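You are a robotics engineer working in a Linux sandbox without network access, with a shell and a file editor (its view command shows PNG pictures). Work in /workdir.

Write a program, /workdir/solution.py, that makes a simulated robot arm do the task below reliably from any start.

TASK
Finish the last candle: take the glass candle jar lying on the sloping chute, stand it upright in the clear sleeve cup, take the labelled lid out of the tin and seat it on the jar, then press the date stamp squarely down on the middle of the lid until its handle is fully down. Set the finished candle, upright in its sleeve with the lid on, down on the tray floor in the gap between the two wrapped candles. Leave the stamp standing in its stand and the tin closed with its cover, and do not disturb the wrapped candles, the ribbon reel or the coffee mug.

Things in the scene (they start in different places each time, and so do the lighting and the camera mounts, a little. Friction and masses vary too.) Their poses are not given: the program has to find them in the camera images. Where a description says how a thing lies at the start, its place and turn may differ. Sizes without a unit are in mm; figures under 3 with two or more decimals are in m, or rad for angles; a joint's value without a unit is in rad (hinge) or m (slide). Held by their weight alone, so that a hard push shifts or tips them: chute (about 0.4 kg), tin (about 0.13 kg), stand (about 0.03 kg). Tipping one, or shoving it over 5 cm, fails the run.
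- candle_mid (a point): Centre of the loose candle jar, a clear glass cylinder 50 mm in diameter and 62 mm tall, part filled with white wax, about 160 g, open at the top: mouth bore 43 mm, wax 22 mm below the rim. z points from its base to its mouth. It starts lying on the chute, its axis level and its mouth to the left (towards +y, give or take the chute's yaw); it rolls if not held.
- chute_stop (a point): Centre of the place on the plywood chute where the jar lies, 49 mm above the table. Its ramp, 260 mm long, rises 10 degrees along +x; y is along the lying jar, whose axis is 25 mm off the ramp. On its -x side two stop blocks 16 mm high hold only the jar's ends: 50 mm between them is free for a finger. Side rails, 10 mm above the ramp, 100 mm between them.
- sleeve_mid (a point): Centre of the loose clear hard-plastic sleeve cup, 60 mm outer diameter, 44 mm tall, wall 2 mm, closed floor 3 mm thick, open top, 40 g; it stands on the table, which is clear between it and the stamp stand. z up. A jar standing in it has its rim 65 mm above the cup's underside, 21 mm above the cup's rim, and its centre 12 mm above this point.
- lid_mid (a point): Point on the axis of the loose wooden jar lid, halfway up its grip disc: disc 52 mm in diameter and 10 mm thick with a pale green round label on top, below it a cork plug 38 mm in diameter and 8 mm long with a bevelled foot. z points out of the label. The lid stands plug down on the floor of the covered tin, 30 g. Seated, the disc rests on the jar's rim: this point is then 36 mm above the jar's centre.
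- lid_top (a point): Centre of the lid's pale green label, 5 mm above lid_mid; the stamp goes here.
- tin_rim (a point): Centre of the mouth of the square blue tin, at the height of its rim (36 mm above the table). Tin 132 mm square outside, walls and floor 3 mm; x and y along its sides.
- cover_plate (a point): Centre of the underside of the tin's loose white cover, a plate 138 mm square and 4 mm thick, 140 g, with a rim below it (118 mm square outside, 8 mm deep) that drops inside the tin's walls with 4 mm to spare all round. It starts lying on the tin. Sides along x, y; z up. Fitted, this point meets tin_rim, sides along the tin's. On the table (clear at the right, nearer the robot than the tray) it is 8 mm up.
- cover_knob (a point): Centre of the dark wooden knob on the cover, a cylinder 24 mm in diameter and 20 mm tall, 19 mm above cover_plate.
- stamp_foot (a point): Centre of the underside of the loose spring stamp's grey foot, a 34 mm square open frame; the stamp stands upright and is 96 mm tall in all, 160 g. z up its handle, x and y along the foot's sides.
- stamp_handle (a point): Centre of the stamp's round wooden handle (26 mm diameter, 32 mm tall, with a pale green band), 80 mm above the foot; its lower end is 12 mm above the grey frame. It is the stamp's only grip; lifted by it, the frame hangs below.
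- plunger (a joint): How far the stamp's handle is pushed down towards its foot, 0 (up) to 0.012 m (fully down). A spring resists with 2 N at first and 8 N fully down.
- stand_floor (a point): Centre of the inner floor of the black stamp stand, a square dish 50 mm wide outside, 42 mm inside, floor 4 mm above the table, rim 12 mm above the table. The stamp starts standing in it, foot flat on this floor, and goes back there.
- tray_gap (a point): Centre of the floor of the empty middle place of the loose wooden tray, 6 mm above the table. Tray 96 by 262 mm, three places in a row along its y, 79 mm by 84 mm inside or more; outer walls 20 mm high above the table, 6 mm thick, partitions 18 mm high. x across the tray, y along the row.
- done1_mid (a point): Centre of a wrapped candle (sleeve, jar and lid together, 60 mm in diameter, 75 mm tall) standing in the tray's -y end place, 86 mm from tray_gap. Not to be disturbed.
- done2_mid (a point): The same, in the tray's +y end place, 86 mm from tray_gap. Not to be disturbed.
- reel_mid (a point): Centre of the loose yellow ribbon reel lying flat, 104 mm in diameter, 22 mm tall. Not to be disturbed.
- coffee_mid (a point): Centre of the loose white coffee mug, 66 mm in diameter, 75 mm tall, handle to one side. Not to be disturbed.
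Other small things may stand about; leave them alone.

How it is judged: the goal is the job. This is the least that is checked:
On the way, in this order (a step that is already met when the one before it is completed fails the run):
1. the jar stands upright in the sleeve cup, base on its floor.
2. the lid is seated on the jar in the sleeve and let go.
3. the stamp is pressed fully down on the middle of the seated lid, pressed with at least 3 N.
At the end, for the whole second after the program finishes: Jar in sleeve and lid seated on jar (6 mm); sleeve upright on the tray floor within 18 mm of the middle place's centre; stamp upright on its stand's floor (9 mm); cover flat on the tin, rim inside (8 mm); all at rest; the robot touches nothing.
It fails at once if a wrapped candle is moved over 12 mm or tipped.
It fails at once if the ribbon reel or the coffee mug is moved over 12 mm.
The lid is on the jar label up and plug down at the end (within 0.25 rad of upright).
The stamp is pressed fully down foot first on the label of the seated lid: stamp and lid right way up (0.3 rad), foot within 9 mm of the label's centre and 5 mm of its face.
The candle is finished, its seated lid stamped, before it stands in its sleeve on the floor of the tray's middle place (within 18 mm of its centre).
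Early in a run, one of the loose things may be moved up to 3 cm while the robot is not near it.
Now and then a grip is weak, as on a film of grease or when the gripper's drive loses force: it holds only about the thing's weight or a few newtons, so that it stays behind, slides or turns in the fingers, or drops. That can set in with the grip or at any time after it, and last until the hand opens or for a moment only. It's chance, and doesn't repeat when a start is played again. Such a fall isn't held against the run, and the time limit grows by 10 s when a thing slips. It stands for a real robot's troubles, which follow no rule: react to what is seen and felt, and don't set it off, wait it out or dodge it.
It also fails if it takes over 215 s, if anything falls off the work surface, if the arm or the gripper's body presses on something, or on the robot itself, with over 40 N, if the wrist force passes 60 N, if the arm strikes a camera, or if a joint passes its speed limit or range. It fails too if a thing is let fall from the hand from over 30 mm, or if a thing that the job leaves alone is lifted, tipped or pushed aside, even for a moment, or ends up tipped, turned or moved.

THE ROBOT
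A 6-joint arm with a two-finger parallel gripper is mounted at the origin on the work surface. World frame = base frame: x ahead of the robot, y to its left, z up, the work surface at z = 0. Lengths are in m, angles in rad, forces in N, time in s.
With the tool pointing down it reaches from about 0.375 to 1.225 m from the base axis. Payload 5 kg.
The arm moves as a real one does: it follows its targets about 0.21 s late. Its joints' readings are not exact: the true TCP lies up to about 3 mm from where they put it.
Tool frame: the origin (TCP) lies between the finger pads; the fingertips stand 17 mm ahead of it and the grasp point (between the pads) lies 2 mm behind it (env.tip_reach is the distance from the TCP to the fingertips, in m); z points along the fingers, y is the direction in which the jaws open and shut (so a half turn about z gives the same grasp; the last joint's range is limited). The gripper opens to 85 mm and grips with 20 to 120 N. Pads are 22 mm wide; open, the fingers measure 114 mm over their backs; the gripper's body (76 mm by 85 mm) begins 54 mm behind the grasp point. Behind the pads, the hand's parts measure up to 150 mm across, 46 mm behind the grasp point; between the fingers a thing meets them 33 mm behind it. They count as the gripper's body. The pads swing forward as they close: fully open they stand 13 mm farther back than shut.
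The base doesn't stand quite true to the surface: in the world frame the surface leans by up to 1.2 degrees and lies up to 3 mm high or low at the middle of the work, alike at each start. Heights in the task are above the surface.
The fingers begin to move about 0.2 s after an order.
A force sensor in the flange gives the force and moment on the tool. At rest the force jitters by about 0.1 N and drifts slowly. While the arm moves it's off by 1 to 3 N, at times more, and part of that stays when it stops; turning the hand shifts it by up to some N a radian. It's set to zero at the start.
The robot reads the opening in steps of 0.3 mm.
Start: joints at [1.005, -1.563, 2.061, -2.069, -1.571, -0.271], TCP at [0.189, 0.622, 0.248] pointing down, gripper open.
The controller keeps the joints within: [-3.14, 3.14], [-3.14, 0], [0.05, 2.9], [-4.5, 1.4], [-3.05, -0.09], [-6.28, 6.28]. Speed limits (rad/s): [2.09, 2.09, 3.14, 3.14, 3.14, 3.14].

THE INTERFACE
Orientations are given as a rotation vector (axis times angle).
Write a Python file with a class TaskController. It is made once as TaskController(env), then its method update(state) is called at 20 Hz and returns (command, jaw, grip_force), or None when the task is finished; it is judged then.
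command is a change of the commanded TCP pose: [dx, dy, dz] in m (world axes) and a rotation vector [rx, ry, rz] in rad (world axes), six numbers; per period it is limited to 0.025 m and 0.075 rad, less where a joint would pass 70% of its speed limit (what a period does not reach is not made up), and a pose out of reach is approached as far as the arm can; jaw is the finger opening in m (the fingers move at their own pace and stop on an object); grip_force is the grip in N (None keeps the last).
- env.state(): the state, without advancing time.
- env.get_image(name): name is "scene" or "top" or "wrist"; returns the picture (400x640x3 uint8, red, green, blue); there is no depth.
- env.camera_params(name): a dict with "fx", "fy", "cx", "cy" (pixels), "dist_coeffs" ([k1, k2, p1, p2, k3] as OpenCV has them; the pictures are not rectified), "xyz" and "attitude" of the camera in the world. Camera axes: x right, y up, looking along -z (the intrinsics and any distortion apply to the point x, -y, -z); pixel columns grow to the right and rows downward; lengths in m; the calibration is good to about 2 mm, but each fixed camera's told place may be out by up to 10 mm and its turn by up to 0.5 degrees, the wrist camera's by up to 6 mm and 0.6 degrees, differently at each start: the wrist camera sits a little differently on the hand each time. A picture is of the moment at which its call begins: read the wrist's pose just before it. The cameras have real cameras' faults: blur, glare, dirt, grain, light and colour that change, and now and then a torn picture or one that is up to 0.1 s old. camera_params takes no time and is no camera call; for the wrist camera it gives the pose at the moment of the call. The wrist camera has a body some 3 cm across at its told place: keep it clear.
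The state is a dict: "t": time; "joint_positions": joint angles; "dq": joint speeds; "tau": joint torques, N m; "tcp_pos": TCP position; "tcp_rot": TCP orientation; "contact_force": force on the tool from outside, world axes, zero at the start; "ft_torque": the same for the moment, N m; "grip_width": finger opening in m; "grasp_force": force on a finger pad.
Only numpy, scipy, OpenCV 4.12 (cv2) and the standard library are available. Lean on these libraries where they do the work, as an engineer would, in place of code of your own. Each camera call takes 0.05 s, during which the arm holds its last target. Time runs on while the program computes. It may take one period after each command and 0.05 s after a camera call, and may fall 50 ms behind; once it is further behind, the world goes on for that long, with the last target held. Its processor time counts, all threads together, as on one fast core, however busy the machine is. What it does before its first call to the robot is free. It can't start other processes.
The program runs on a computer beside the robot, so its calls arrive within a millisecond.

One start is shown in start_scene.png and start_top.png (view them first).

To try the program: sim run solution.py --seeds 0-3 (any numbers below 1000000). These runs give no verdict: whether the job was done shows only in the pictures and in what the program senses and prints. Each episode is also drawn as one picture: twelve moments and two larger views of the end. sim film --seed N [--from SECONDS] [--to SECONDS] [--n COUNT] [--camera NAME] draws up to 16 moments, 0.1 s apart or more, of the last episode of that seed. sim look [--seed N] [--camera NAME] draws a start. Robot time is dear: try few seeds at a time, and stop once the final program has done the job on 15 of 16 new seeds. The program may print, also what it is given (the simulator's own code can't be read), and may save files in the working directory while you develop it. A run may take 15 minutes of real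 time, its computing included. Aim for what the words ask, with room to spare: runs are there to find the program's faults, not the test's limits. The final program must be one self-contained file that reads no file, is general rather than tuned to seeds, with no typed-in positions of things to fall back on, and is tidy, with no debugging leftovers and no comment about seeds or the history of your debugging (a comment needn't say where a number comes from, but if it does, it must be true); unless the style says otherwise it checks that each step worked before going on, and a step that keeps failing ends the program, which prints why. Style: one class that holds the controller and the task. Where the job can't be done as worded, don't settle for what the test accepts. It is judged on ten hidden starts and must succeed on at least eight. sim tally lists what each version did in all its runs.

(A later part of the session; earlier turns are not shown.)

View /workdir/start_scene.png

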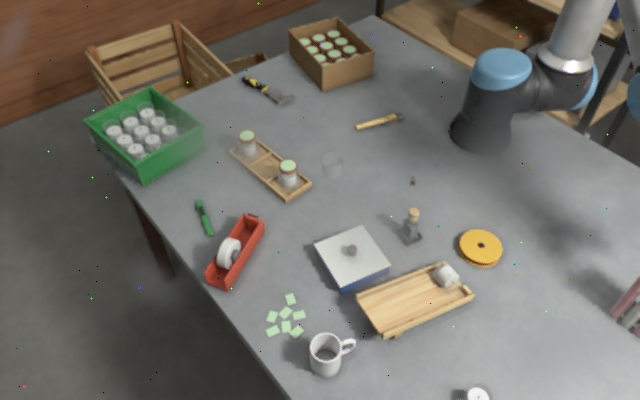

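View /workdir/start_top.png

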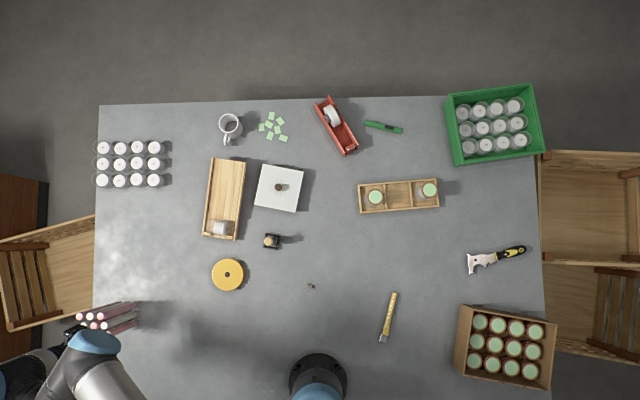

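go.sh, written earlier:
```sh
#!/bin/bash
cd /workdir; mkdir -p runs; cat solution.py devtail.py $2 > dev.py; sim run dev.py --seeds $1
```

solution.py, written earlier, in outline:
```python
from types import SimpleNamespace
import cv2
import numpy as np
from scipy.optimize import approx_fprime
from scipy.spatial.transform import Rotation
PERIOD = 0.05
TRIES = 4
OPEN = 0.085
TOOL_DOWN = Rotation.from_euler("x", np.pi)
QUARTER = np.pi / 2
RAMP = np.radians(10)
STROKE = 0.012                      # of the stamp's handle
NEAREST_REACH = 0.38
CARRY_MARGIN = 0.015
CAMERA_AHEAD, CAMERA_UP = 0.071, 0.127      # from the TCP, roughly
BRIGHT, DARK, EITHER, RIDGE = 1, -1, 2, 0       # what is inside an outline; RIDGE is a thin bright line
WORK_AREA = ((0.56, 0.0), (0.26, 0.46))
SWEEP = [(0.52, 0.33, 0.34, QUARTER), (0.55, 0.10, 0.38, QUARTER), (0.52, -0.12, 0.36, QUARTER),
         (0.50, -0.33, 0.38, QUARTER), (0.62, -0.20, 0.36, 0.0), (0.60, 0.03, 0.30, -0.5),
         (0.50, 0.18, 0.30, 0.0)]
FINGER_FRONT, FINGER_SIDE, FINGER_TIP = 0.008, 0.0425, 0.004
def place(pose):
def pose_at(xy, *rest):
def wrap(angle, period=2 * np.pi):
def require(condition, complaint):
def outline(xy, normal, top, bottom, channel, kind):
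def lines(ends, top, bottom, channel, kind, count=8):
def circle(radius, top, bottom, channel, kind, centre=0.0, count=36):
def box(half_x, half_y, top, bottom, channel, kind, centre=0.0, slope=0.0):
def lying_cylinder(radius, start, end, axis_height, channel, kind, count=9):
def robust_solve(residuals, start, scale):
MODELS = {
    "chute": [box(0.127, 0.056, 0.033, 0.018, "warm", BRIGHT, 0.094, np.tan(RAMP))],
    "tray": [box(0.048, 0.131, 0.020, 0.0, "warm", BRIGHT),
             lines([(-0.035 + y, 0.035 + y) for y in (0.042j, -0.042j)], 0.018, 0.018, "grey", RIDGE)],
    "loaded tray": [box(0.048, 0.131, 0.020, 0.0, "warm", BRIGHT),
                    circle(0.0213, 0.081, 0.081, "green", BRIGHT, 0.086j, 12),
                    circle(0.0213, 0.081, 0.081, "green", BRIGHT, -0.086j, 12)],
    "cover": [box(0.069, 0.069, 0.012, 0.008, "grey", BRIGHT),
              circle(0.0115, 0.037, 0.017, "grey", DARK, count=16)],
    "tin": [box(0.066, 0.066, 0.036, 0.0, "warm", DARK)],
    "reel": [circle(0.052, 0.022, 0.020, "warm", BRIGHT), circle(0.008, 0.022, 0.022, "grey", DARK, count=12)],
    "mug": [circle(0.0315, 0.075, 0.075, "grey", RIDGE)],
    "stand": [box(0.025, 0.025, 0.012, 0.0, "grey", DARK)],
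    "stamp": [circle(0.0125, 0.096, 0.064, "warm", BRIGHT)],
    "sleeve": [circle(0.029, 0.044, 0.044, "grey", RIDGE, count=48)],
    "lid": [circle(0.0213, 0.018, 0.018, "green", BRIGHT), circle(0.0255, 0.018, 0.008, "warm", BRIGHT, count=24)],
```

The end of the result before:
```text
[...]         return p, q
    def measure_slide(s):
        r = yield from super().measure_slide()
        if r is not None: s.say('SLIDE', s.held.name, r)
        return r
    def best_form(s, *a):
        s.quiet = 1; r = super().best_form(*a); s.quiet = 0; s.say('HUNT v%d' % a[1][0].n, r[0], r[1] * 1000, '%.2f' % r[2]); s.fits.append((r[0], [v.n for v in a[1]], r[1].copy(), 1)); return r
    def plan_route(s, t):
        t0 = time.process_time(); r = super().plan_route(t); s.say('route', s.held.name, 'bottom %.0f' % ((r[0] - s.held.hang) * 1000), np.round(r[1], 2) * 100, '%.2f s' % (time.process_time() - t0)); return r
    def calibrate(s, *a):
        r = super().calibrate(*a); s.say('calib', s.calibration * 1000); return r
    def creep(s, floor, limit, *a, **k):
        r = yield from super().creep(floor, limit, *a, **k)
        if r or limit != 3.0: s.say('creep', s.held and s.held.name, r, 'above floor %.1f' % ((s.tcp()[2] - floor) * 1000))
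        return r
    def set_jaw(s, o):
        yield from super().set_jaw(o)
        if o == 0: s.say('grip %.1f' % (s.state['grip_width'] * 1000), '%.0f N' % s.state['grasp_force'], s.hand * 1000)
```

```bash
cd /workdir && python3 - <<'E'
import pickle,glob
from types import SimpleNamespace
s=set()
for f in glob.glob('runs/*.pkl'):
    try: d=pickle.load(open(f,'rb'))
    except Exception as e: print(f,e); continue
    c=d[0][0][1]; s.add((tuple(c['dist_coeffs']),round(c['fx'],2),round(c['fy'],2),c['cx'],c['cy']))
print(s)
E
awk 'length>120{print FILENAME": "FNR": "length}' solution.py; python3 -m pyflakes solution.py 2>&1 | head; sim tally | tail -30
```

```bash
cd /workdir && cat mkdrop.py; python3 mkdrop.py "[('stamp',1,1.3)]" && ./go.sh 5 t_drop.py 2>&1 | tail -70
```

```text
{((np.float64(0.0), np.float64(0.0), np.float64(0.0), np.float64(0.0), np.float64(0.0)), 489.59, 489.59, 316.41, 177.19)}
solution.py: 432: 124
solution.py: 506: 121
solution.py: 589: 122
solution.py: 698: 123
solution.py: 888: 124
solution.py: 924: 124
solution.py: 1113: 124
versions 1-3: 8 runs
version 4, dev.py: 1 runs, on seeds 0; peak wrist force 17 N, highest fall 0 mm, largest shift of a thing to be left alone 0 mm
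version 5, dev.py: 4 runs, on seeds 0-3; peak wrist force 32 N, highest fall 0 mm, largest shift of a thing to be left alone 0 mm
version 6, dev.py: 1 runs, on seeds 0; peak wrist force 23 N, highest fall 1 mm, largest shift of a thing to be left alone 0 mm
version 7, dev.py: 4 runs, on seeds 1-4; peak wrist force 37 N, highest fall 0 mm, largest shift of a thing to be left alone 0 mm
version 8, dev.py: 3 runs, on seeds 5-7; peak wrist force 1 N, highest fall 0 mm, largest shift of a thing to be left alone 0 mm
version 9, dev.py: 4 runs, on seeds 1-4; peak wrist force 30 N, highest fall 0 mm, largest shift of a thing to be left alone 0 mm
version 10, dev.py: 2 runs, on seeds 1-2; peak wrist force 23 N, highest fall 1 mm, largest shift of a thing to be left alone 0 mm
version 11, dev.py: 1 runs, on seeds 5; peak wrist force 19 N, highest fall 56 mm, largest shift of a thing to be left alone 0 mm
version 12, dev.py: 1 runs, on seeds 6; peak wrist force 22 N, highest fall 52 mm, largest shift of a thing to be left alone 0 mm
version 13, dev.py: 6 runs, on seeds 7-12; peak wrist force 35 N, highest fall 1 mm, largest shift of a thing to be left alone 0 mm
version 14, dev.py: 2 runs, on seeds 13-14; peak wrist force 58 N, highest fall 55 mm, largest shift of a thing to be left alone 7 mm
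version 15, dev.py: 2 runs, on seeds 13-14; peak wrist force 26 N, highest fall 32 mm, largest shift of a thing to be left alone 10 mm
The program as it stands hasn't run.
```

```text
import sys
open('t_drop.py','w').write('''
DROPS = %s
_upd = TaskController.update
def _update(s, st):
    d = s.__dict__.setdefault('inj', dict(n={}, held=None, t0=0, until=0, todo=list(DROPS)))
    r = _upd(s, st)
    if s.held is not None and s.held is not d['held']:
        d['held'] = s.held; d['t0'] = st['t']; d['n'][s.held.name] = d['n'].get(s.held.name, 0) + 1
    for x in d['todo']:
        if s.held and x[0] == s.held.name and x[1] == d['n'][x[0]] and st['t'] - d['t0'] > x[2]:
            d['todo'].remove(x); d['until'] = st['t'] + 0.3; d['w'] = s.held.width + 0.004; s.say('DROP', x, s.tcp() * 1000)
    if r is not None and st['t'] < d['until']: r = (r[0], d['w'], r[2])
    return r
TaskController.update = _update
''' % sys.argv[1])
    36.6 creep lying jar True above floor 16.0
    39.6 fit sleeve v10 [ 471.8 -112.5    0.     0. ] 0.96 [ 1.6 -0.9  0.   0. ]
    41.1 fit jar v11 [ 570.1  -22.8    0.  2137.8] 0.89 [ 2.3 -1.2  0.   0. ]
    43.5 grip 49.4 25 N [ 570.1  -22.8   59.  2094.4    0.     0. ]
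    43.9 route jar bottom 59 [0.+0.j 0.+0.j] 0.02 s
    50.4 creep jar True above floor 4.7
    52.5 fit jar v14 [ 472.8 -112.2    3.  2137.8] 0.94 [0.9 0.3 0.  0. ]
    54.4 fit cover v15 [ 656.5  116.5   28.  -135.3] 1.00 [0.2 0.1 0.  2.3]
    57.1 grip 22.6 35 N [ 656.5  116.5   61.  2094.4    0.     0. ]
    57.5 route cover bottom 51 [0.+0.j 0.+0.j] 0.01 s
    61.9 creep cover True above floor 4.3
    64.8 fit tin v18 [ 656.1  115.1    0.  -139. ] 1.00 [-0.4 -1.5  0.  -3.6]
    66.1 fit lid v19 [ 654.8  115.6    3.  -139. ] 1.00 [-1.3  0.5  0.   0. ]
    68.7 grip 50.3 20 N [ 654.8  115.6   25.5 2094.4    0.     0. ]
    69.1 route lid bottom 80 [0.+0.j 0.+0.j] 0.01 s
    74.9 creep lid True above floor 5.2
    77.1 fit lid v22 [ 472.8 -112.3   57.  -139. ] 1.00 [ 0.1 -0.1  0.   0. ]
    78.8 fit stamp v23 [489.6  73.8   4.  320.1] 0.72 [ 0.3 -0.4  0.   0. ]
    81.0 grip 24.4 50 N [ 489.6   73.8   92.  2094.4    0.     0. ]
    81.2 route stamp bottom 90 [0.+0.j 0.+0.j] 0.01 s
    82.6 DROP ('stamp', 1, 1.3) [484.4   8.  177.9]
    83.7 SLIDE stamp 0.012
    84 s, stamp lid: the stamp has shifted in the fingers
    83.7 route stamp bottom 90 [0.+0.j 0.+0.j] 0.01 s
    86.1 SLIDE stamp 0.012
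    87.5 creep stamp True above floor 14.1
    91.1 HUNT v27 stamp [ 389.3 -151.2    0.   320.1] 0.92
    94.5 HUNT v28 stamp [ 390.  -151.6   -1.1  320.1] 0.94
    96.0 fit lid v30 [ 472. -113.   57. -139.] 1.00 [-0.8 -0.7  0.   0. ]
    97.4 fit stamp v31 [ 389.8 -151.4    0.   320.1] 0.81 [-0.2  0.2  0.   0. ]
    100.9 grip 24.4 50 N [ 389.8 -151.4   88.  2094.4    0.     0. ]
    101.1 route stamp bottom 90 [-0.+0.j -0.+0.j] 0.01 s
    105.4 creep stamp True above floor 4.8
    109.5 creep stamp True above floor 2.7
    110.8 route stamp bottom 90 [-0.+0.j -0.+0.j] 0.02 s
    115.4 creep stamp True above floor 1.7
    115 s, return stamp: the stamp met the rim
    115.4 route stamp bottom 33 [0.+0.j 0.+0.j] 0.01 s
    119.4 creep stamp True above floor 3.7
    123.0 HUNT v36 stamp [459.9 170.5   0.  320.1] 0.97
    126.2 HUNT v37 stamp [460.2 169.9  -1.6 320.1] 0.92
    127.8 fit stand v39 [487.4  70.6   0.  316.2] 0.78 [ 2.3  1.3  0.  -3.9]
    129.3 fit stamp v40 [459.9 170.    0.  320.1] 0.86 [-0.3  0.   0.   0. ]
    132.8 grip 24.4 50 N [ 459.9  170.    88.  2094.4    0.     0. ]
    133.1 route stamp bottom 33 [0.+0.j 0.+0.j] 0.01 s
    137.0 creep stamp True above floor 2.0
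    137 s, return stamp: the stamp met the rim
    137.0 route stamp bottom 33 [0.+0.j 0.+0.j] 0.01 s
    140.9 creep stamp True above floor 4.2
    144.6 HUNT v44 stamp [459.8 170.4   0.  316.2] 0.97
    147.9 HUNT v45 stamp [460.2 170.   -1.6 316.2] 0.94
    149.5 fit stand v47 [487.4  70.6   0.  315.6] 0.86 [ 0.   0.1  0.  -0.6]
    151.0 fit stamp v48 [459.9 170.1   0.  316.2] 0.81 [-0.3  0.1  0.   0. ]
    154.5 grip 24.4 50 N [ 459.9  170.1   88.  2094.4    0.     0. ]
    154.7 route stamp bottom 33 [0.+0.j 0.+0.j] 0.02 s
    158.7 creep stamp True above floor 2.0
    159 s, return stamp: the stamp met the rim
    158.7 route stamp bottom 33 [0.+0.j 0.+0.j] 0.02 s
    162.7 creep stamp True above floor 4.2
    166.3 HUNT v52 stamp [459.9 170.4   0.  315.6] 1.00
    169.6 HUNT v53 stamp [460.2 169.9  -1.7 315.6] 0.96
    171.3 fit stand v55 [487.4  70.6   0.  320.6] 0.89 [ 0. -0.  0.  5.]
    172.8 fit stamp v56 [459.8 170.    0.  315.6] 0.75 [-0.4  0.2  0.   0. ]
    176.3 grip 24.4 50 N [ 459.8  170.    88.  2094.4    0.     0. ]
    176.5 route stamp bottom 33 [0.+0.j 0.+0.j] 0.01 s
    180.5 creep stamp True above floor 2.0
    180 s, return stamp: the stamp met the rim
    Stopped: 'return stamp' failed 4 times
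seed 5 drawn, picture: /workdir/pics/film_40_5.png
1 run
```

View /workdir/pics/film_40_5.png

```bash
cd /workdir && cat rv.py; ID=$(ls -t runs | head -1 | sed 's/.pkl//'); echo $ID; python3 rv.py $ID '[23,24,25,31,32,37,38,40,41]'
```

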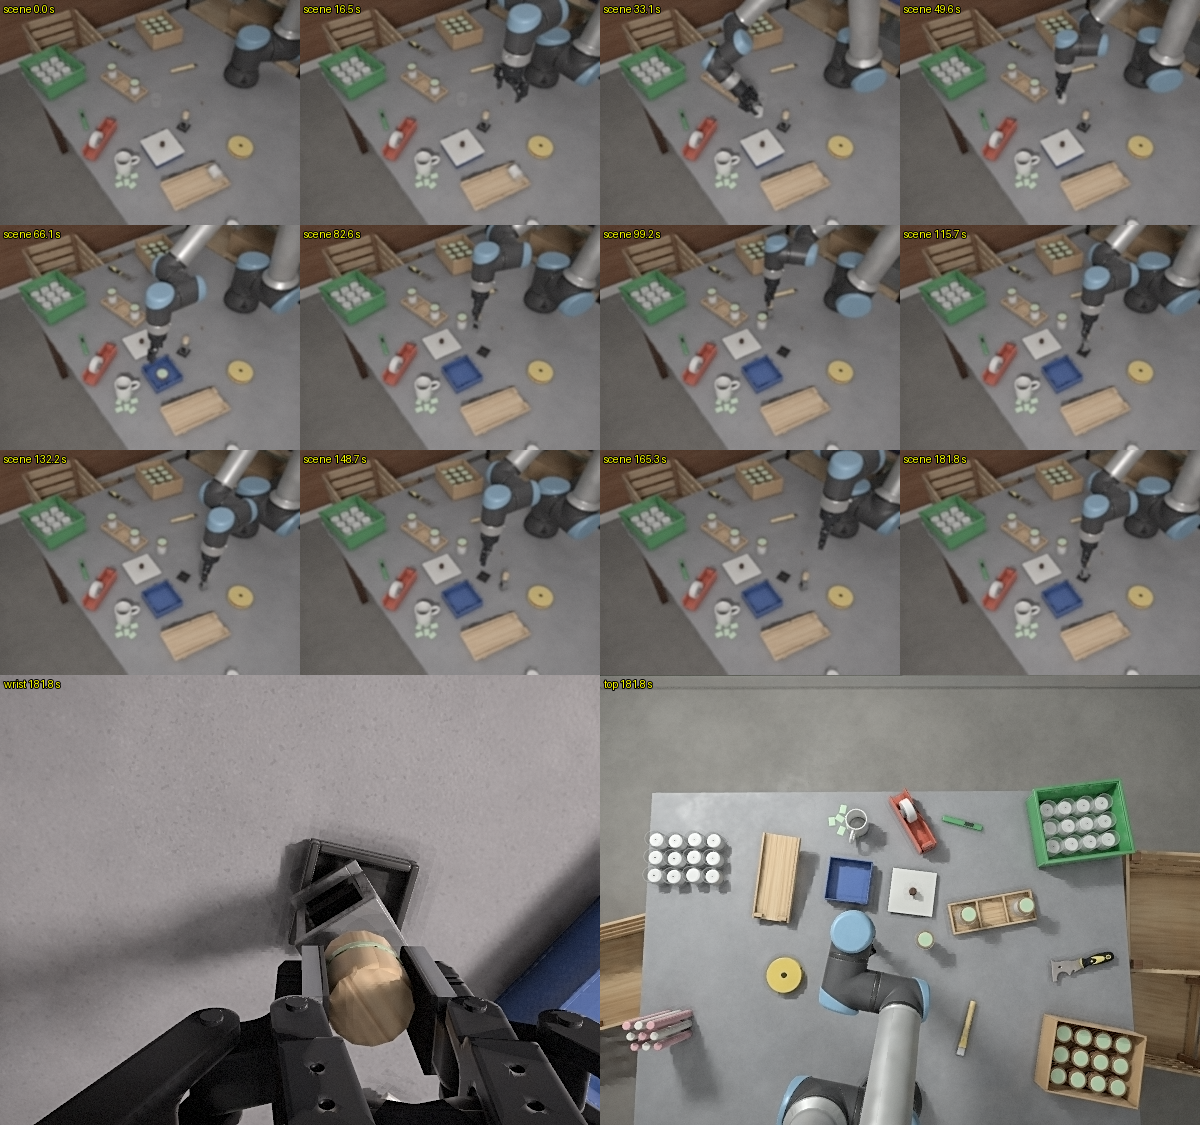

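```text
import pickle,sys,numpy as np,cv2
np.set_printoptions(precision=1,suppress=True,linewidth=200)
from solution import *
T=TaskController
def load(i):
    shots,log,fits,cal,cl=pickle.load(open('runs/%s.pkl'%i,'rb'))
    shots=[(cv2.imdecode(x[0],1) if x[0].ndim<3 else x[0],*x[1:]) for x in shots]
    t=T.__new__(T);t.calibration=cal;t.clutter=cl
    return t,shots,log,fits
def view(s): return T.make_view([s[0]],s[1],s[2])
if __name__=='__main__':
    t,shots,log,fits=load(sys.argv[1])
    if sys.argv[2]=='log':
        a,b=float(sys.argv[3]),float(sys.argv[4]);k=int(sys.argv[5]) if len(sys.argv)>5 else 1
        for st,h,p,j,held in log[::k]:
            if a<=st['t']<=b: print('%.2f'%st['t'],h*1000,(p-h[:3])*1000,st['contact_force'],(st['ft_torque']*100),'w %.1f f %.1f'%(st['grip_width']*1000,st['grasp_force']),held)
    else:
        idx=eval(sys.argv[2]);ims=[]
        for i in idx:
            if i>=len(shots): break
            im=shots[i][0][...,::-1].copy();v=view(shots[i])
            for n,vs,p,q in fits:
                if i in vs and (len(vs)==1 or q>.45):
                    for part in MODELS[n]:
                        for u in t.trace(v,t.camera_pose(v),part,p)[0][0]:
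                            if abs(u)<2000: cv2.circle(im,(int(round(u.real)),int(round(u.imag))),1,(0,0,255),-1)
            cv2.putText(im,'%d t=%.1f'%(i,shots[i][2]['t']),(5,20),0,.6,(255,0,0),2);ims.append(im)
        while len(ims)%3: ims.append(0*ims[0])
        cv2.imwrite('m.png',np.vstack([np.hstack(ims[i:i+3]) for i in range(0,len(ims),3)]))
430235
```

View /workdir/m.png

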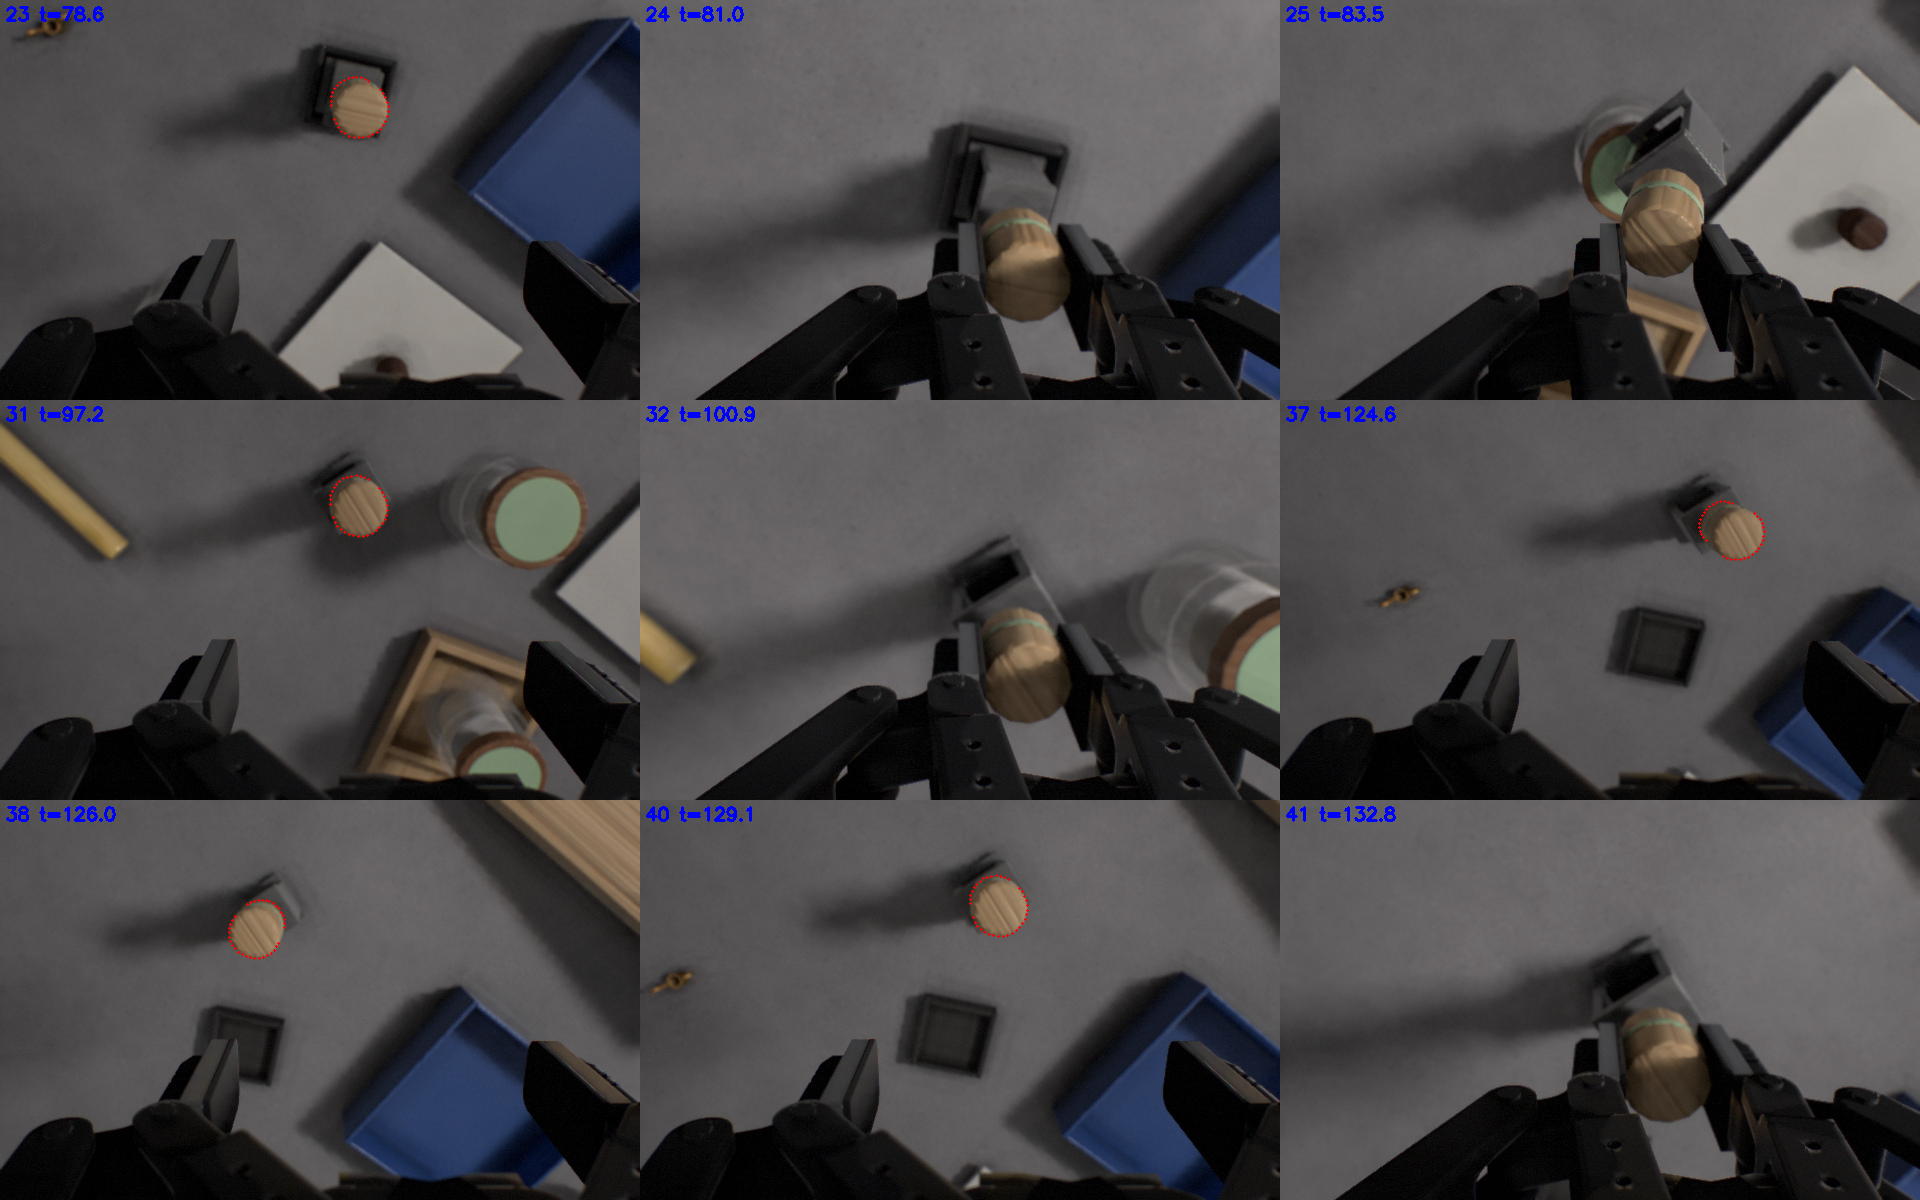

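```bash
cd /workdir && cat > yawtest.py <<'E'
import glob,os
from rv import *
import solution as S
cases=[]
for f in sorted(glob.glob('runs/*.pkl'),key=os.path.getmtime):
    i=os.path.basename(f)[:-4]
    try: t,shots,log,fits=load(i)
    except Exception as e: continue
    stand=[p for n,v,p,q in fits if n=='stamp' and len(v)==1]
    if not stand: continue
    ts=np.array([l[0]['t'] for l in log])
    for k,s in enumerate(shots):
        l=log[min(np.searchsorted(ts,s[2]['t']),len(log)-1)]
        if abs(l[0]['grip_width']-0.0245)<0.001 and l[1][5]==0:
            cases.append((i,k,t,s,l[2],l[1],stand[0][3]))
pickle.dump([(c[0],c[1],c[2].calibration,*c[3:]) for c in cases],open('yawcases.pk','wb'))
print(len(cases))
ims=[]
for i,k,t,s,tcp,hand,yaw in cases[::2][:24]:
    im=cv2.resize(s[0][90:260,290:460,::-1],None,fx=2,fy=2,interpolation=cv2.INTER_CUBIC);v=view(s)
    for part in [box(.015,.015,.052,.052,'grey',EITHER),box(.017,.017,0,0,'grey',EITHER)]:
        for u in t.trace(v,t.camera_pose(v),part,np.r_[tcp[:2],tcp[2]-.088,yaw])[0][0]:
            u=(u-(290+90j))*2+.5+.5j;cv2.circle(im,(int(round(u.real)),int(round(u.imag))),1,(0,0,255),-1)
    cv2.putText(im,'%s %d'%(i,k),(5,20),0,.6,(255,0,0),2);ims.append(im)
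while len(ims)%6: ims.append(0*ims[0])
cv2.imwrite('m.png',np.vstack([np.hstack(ims[i:i+6]) for i in range(0,len(ims),6)]))
E
python3 yawtest.py
```

View /workdir/m.png

```text
62
```

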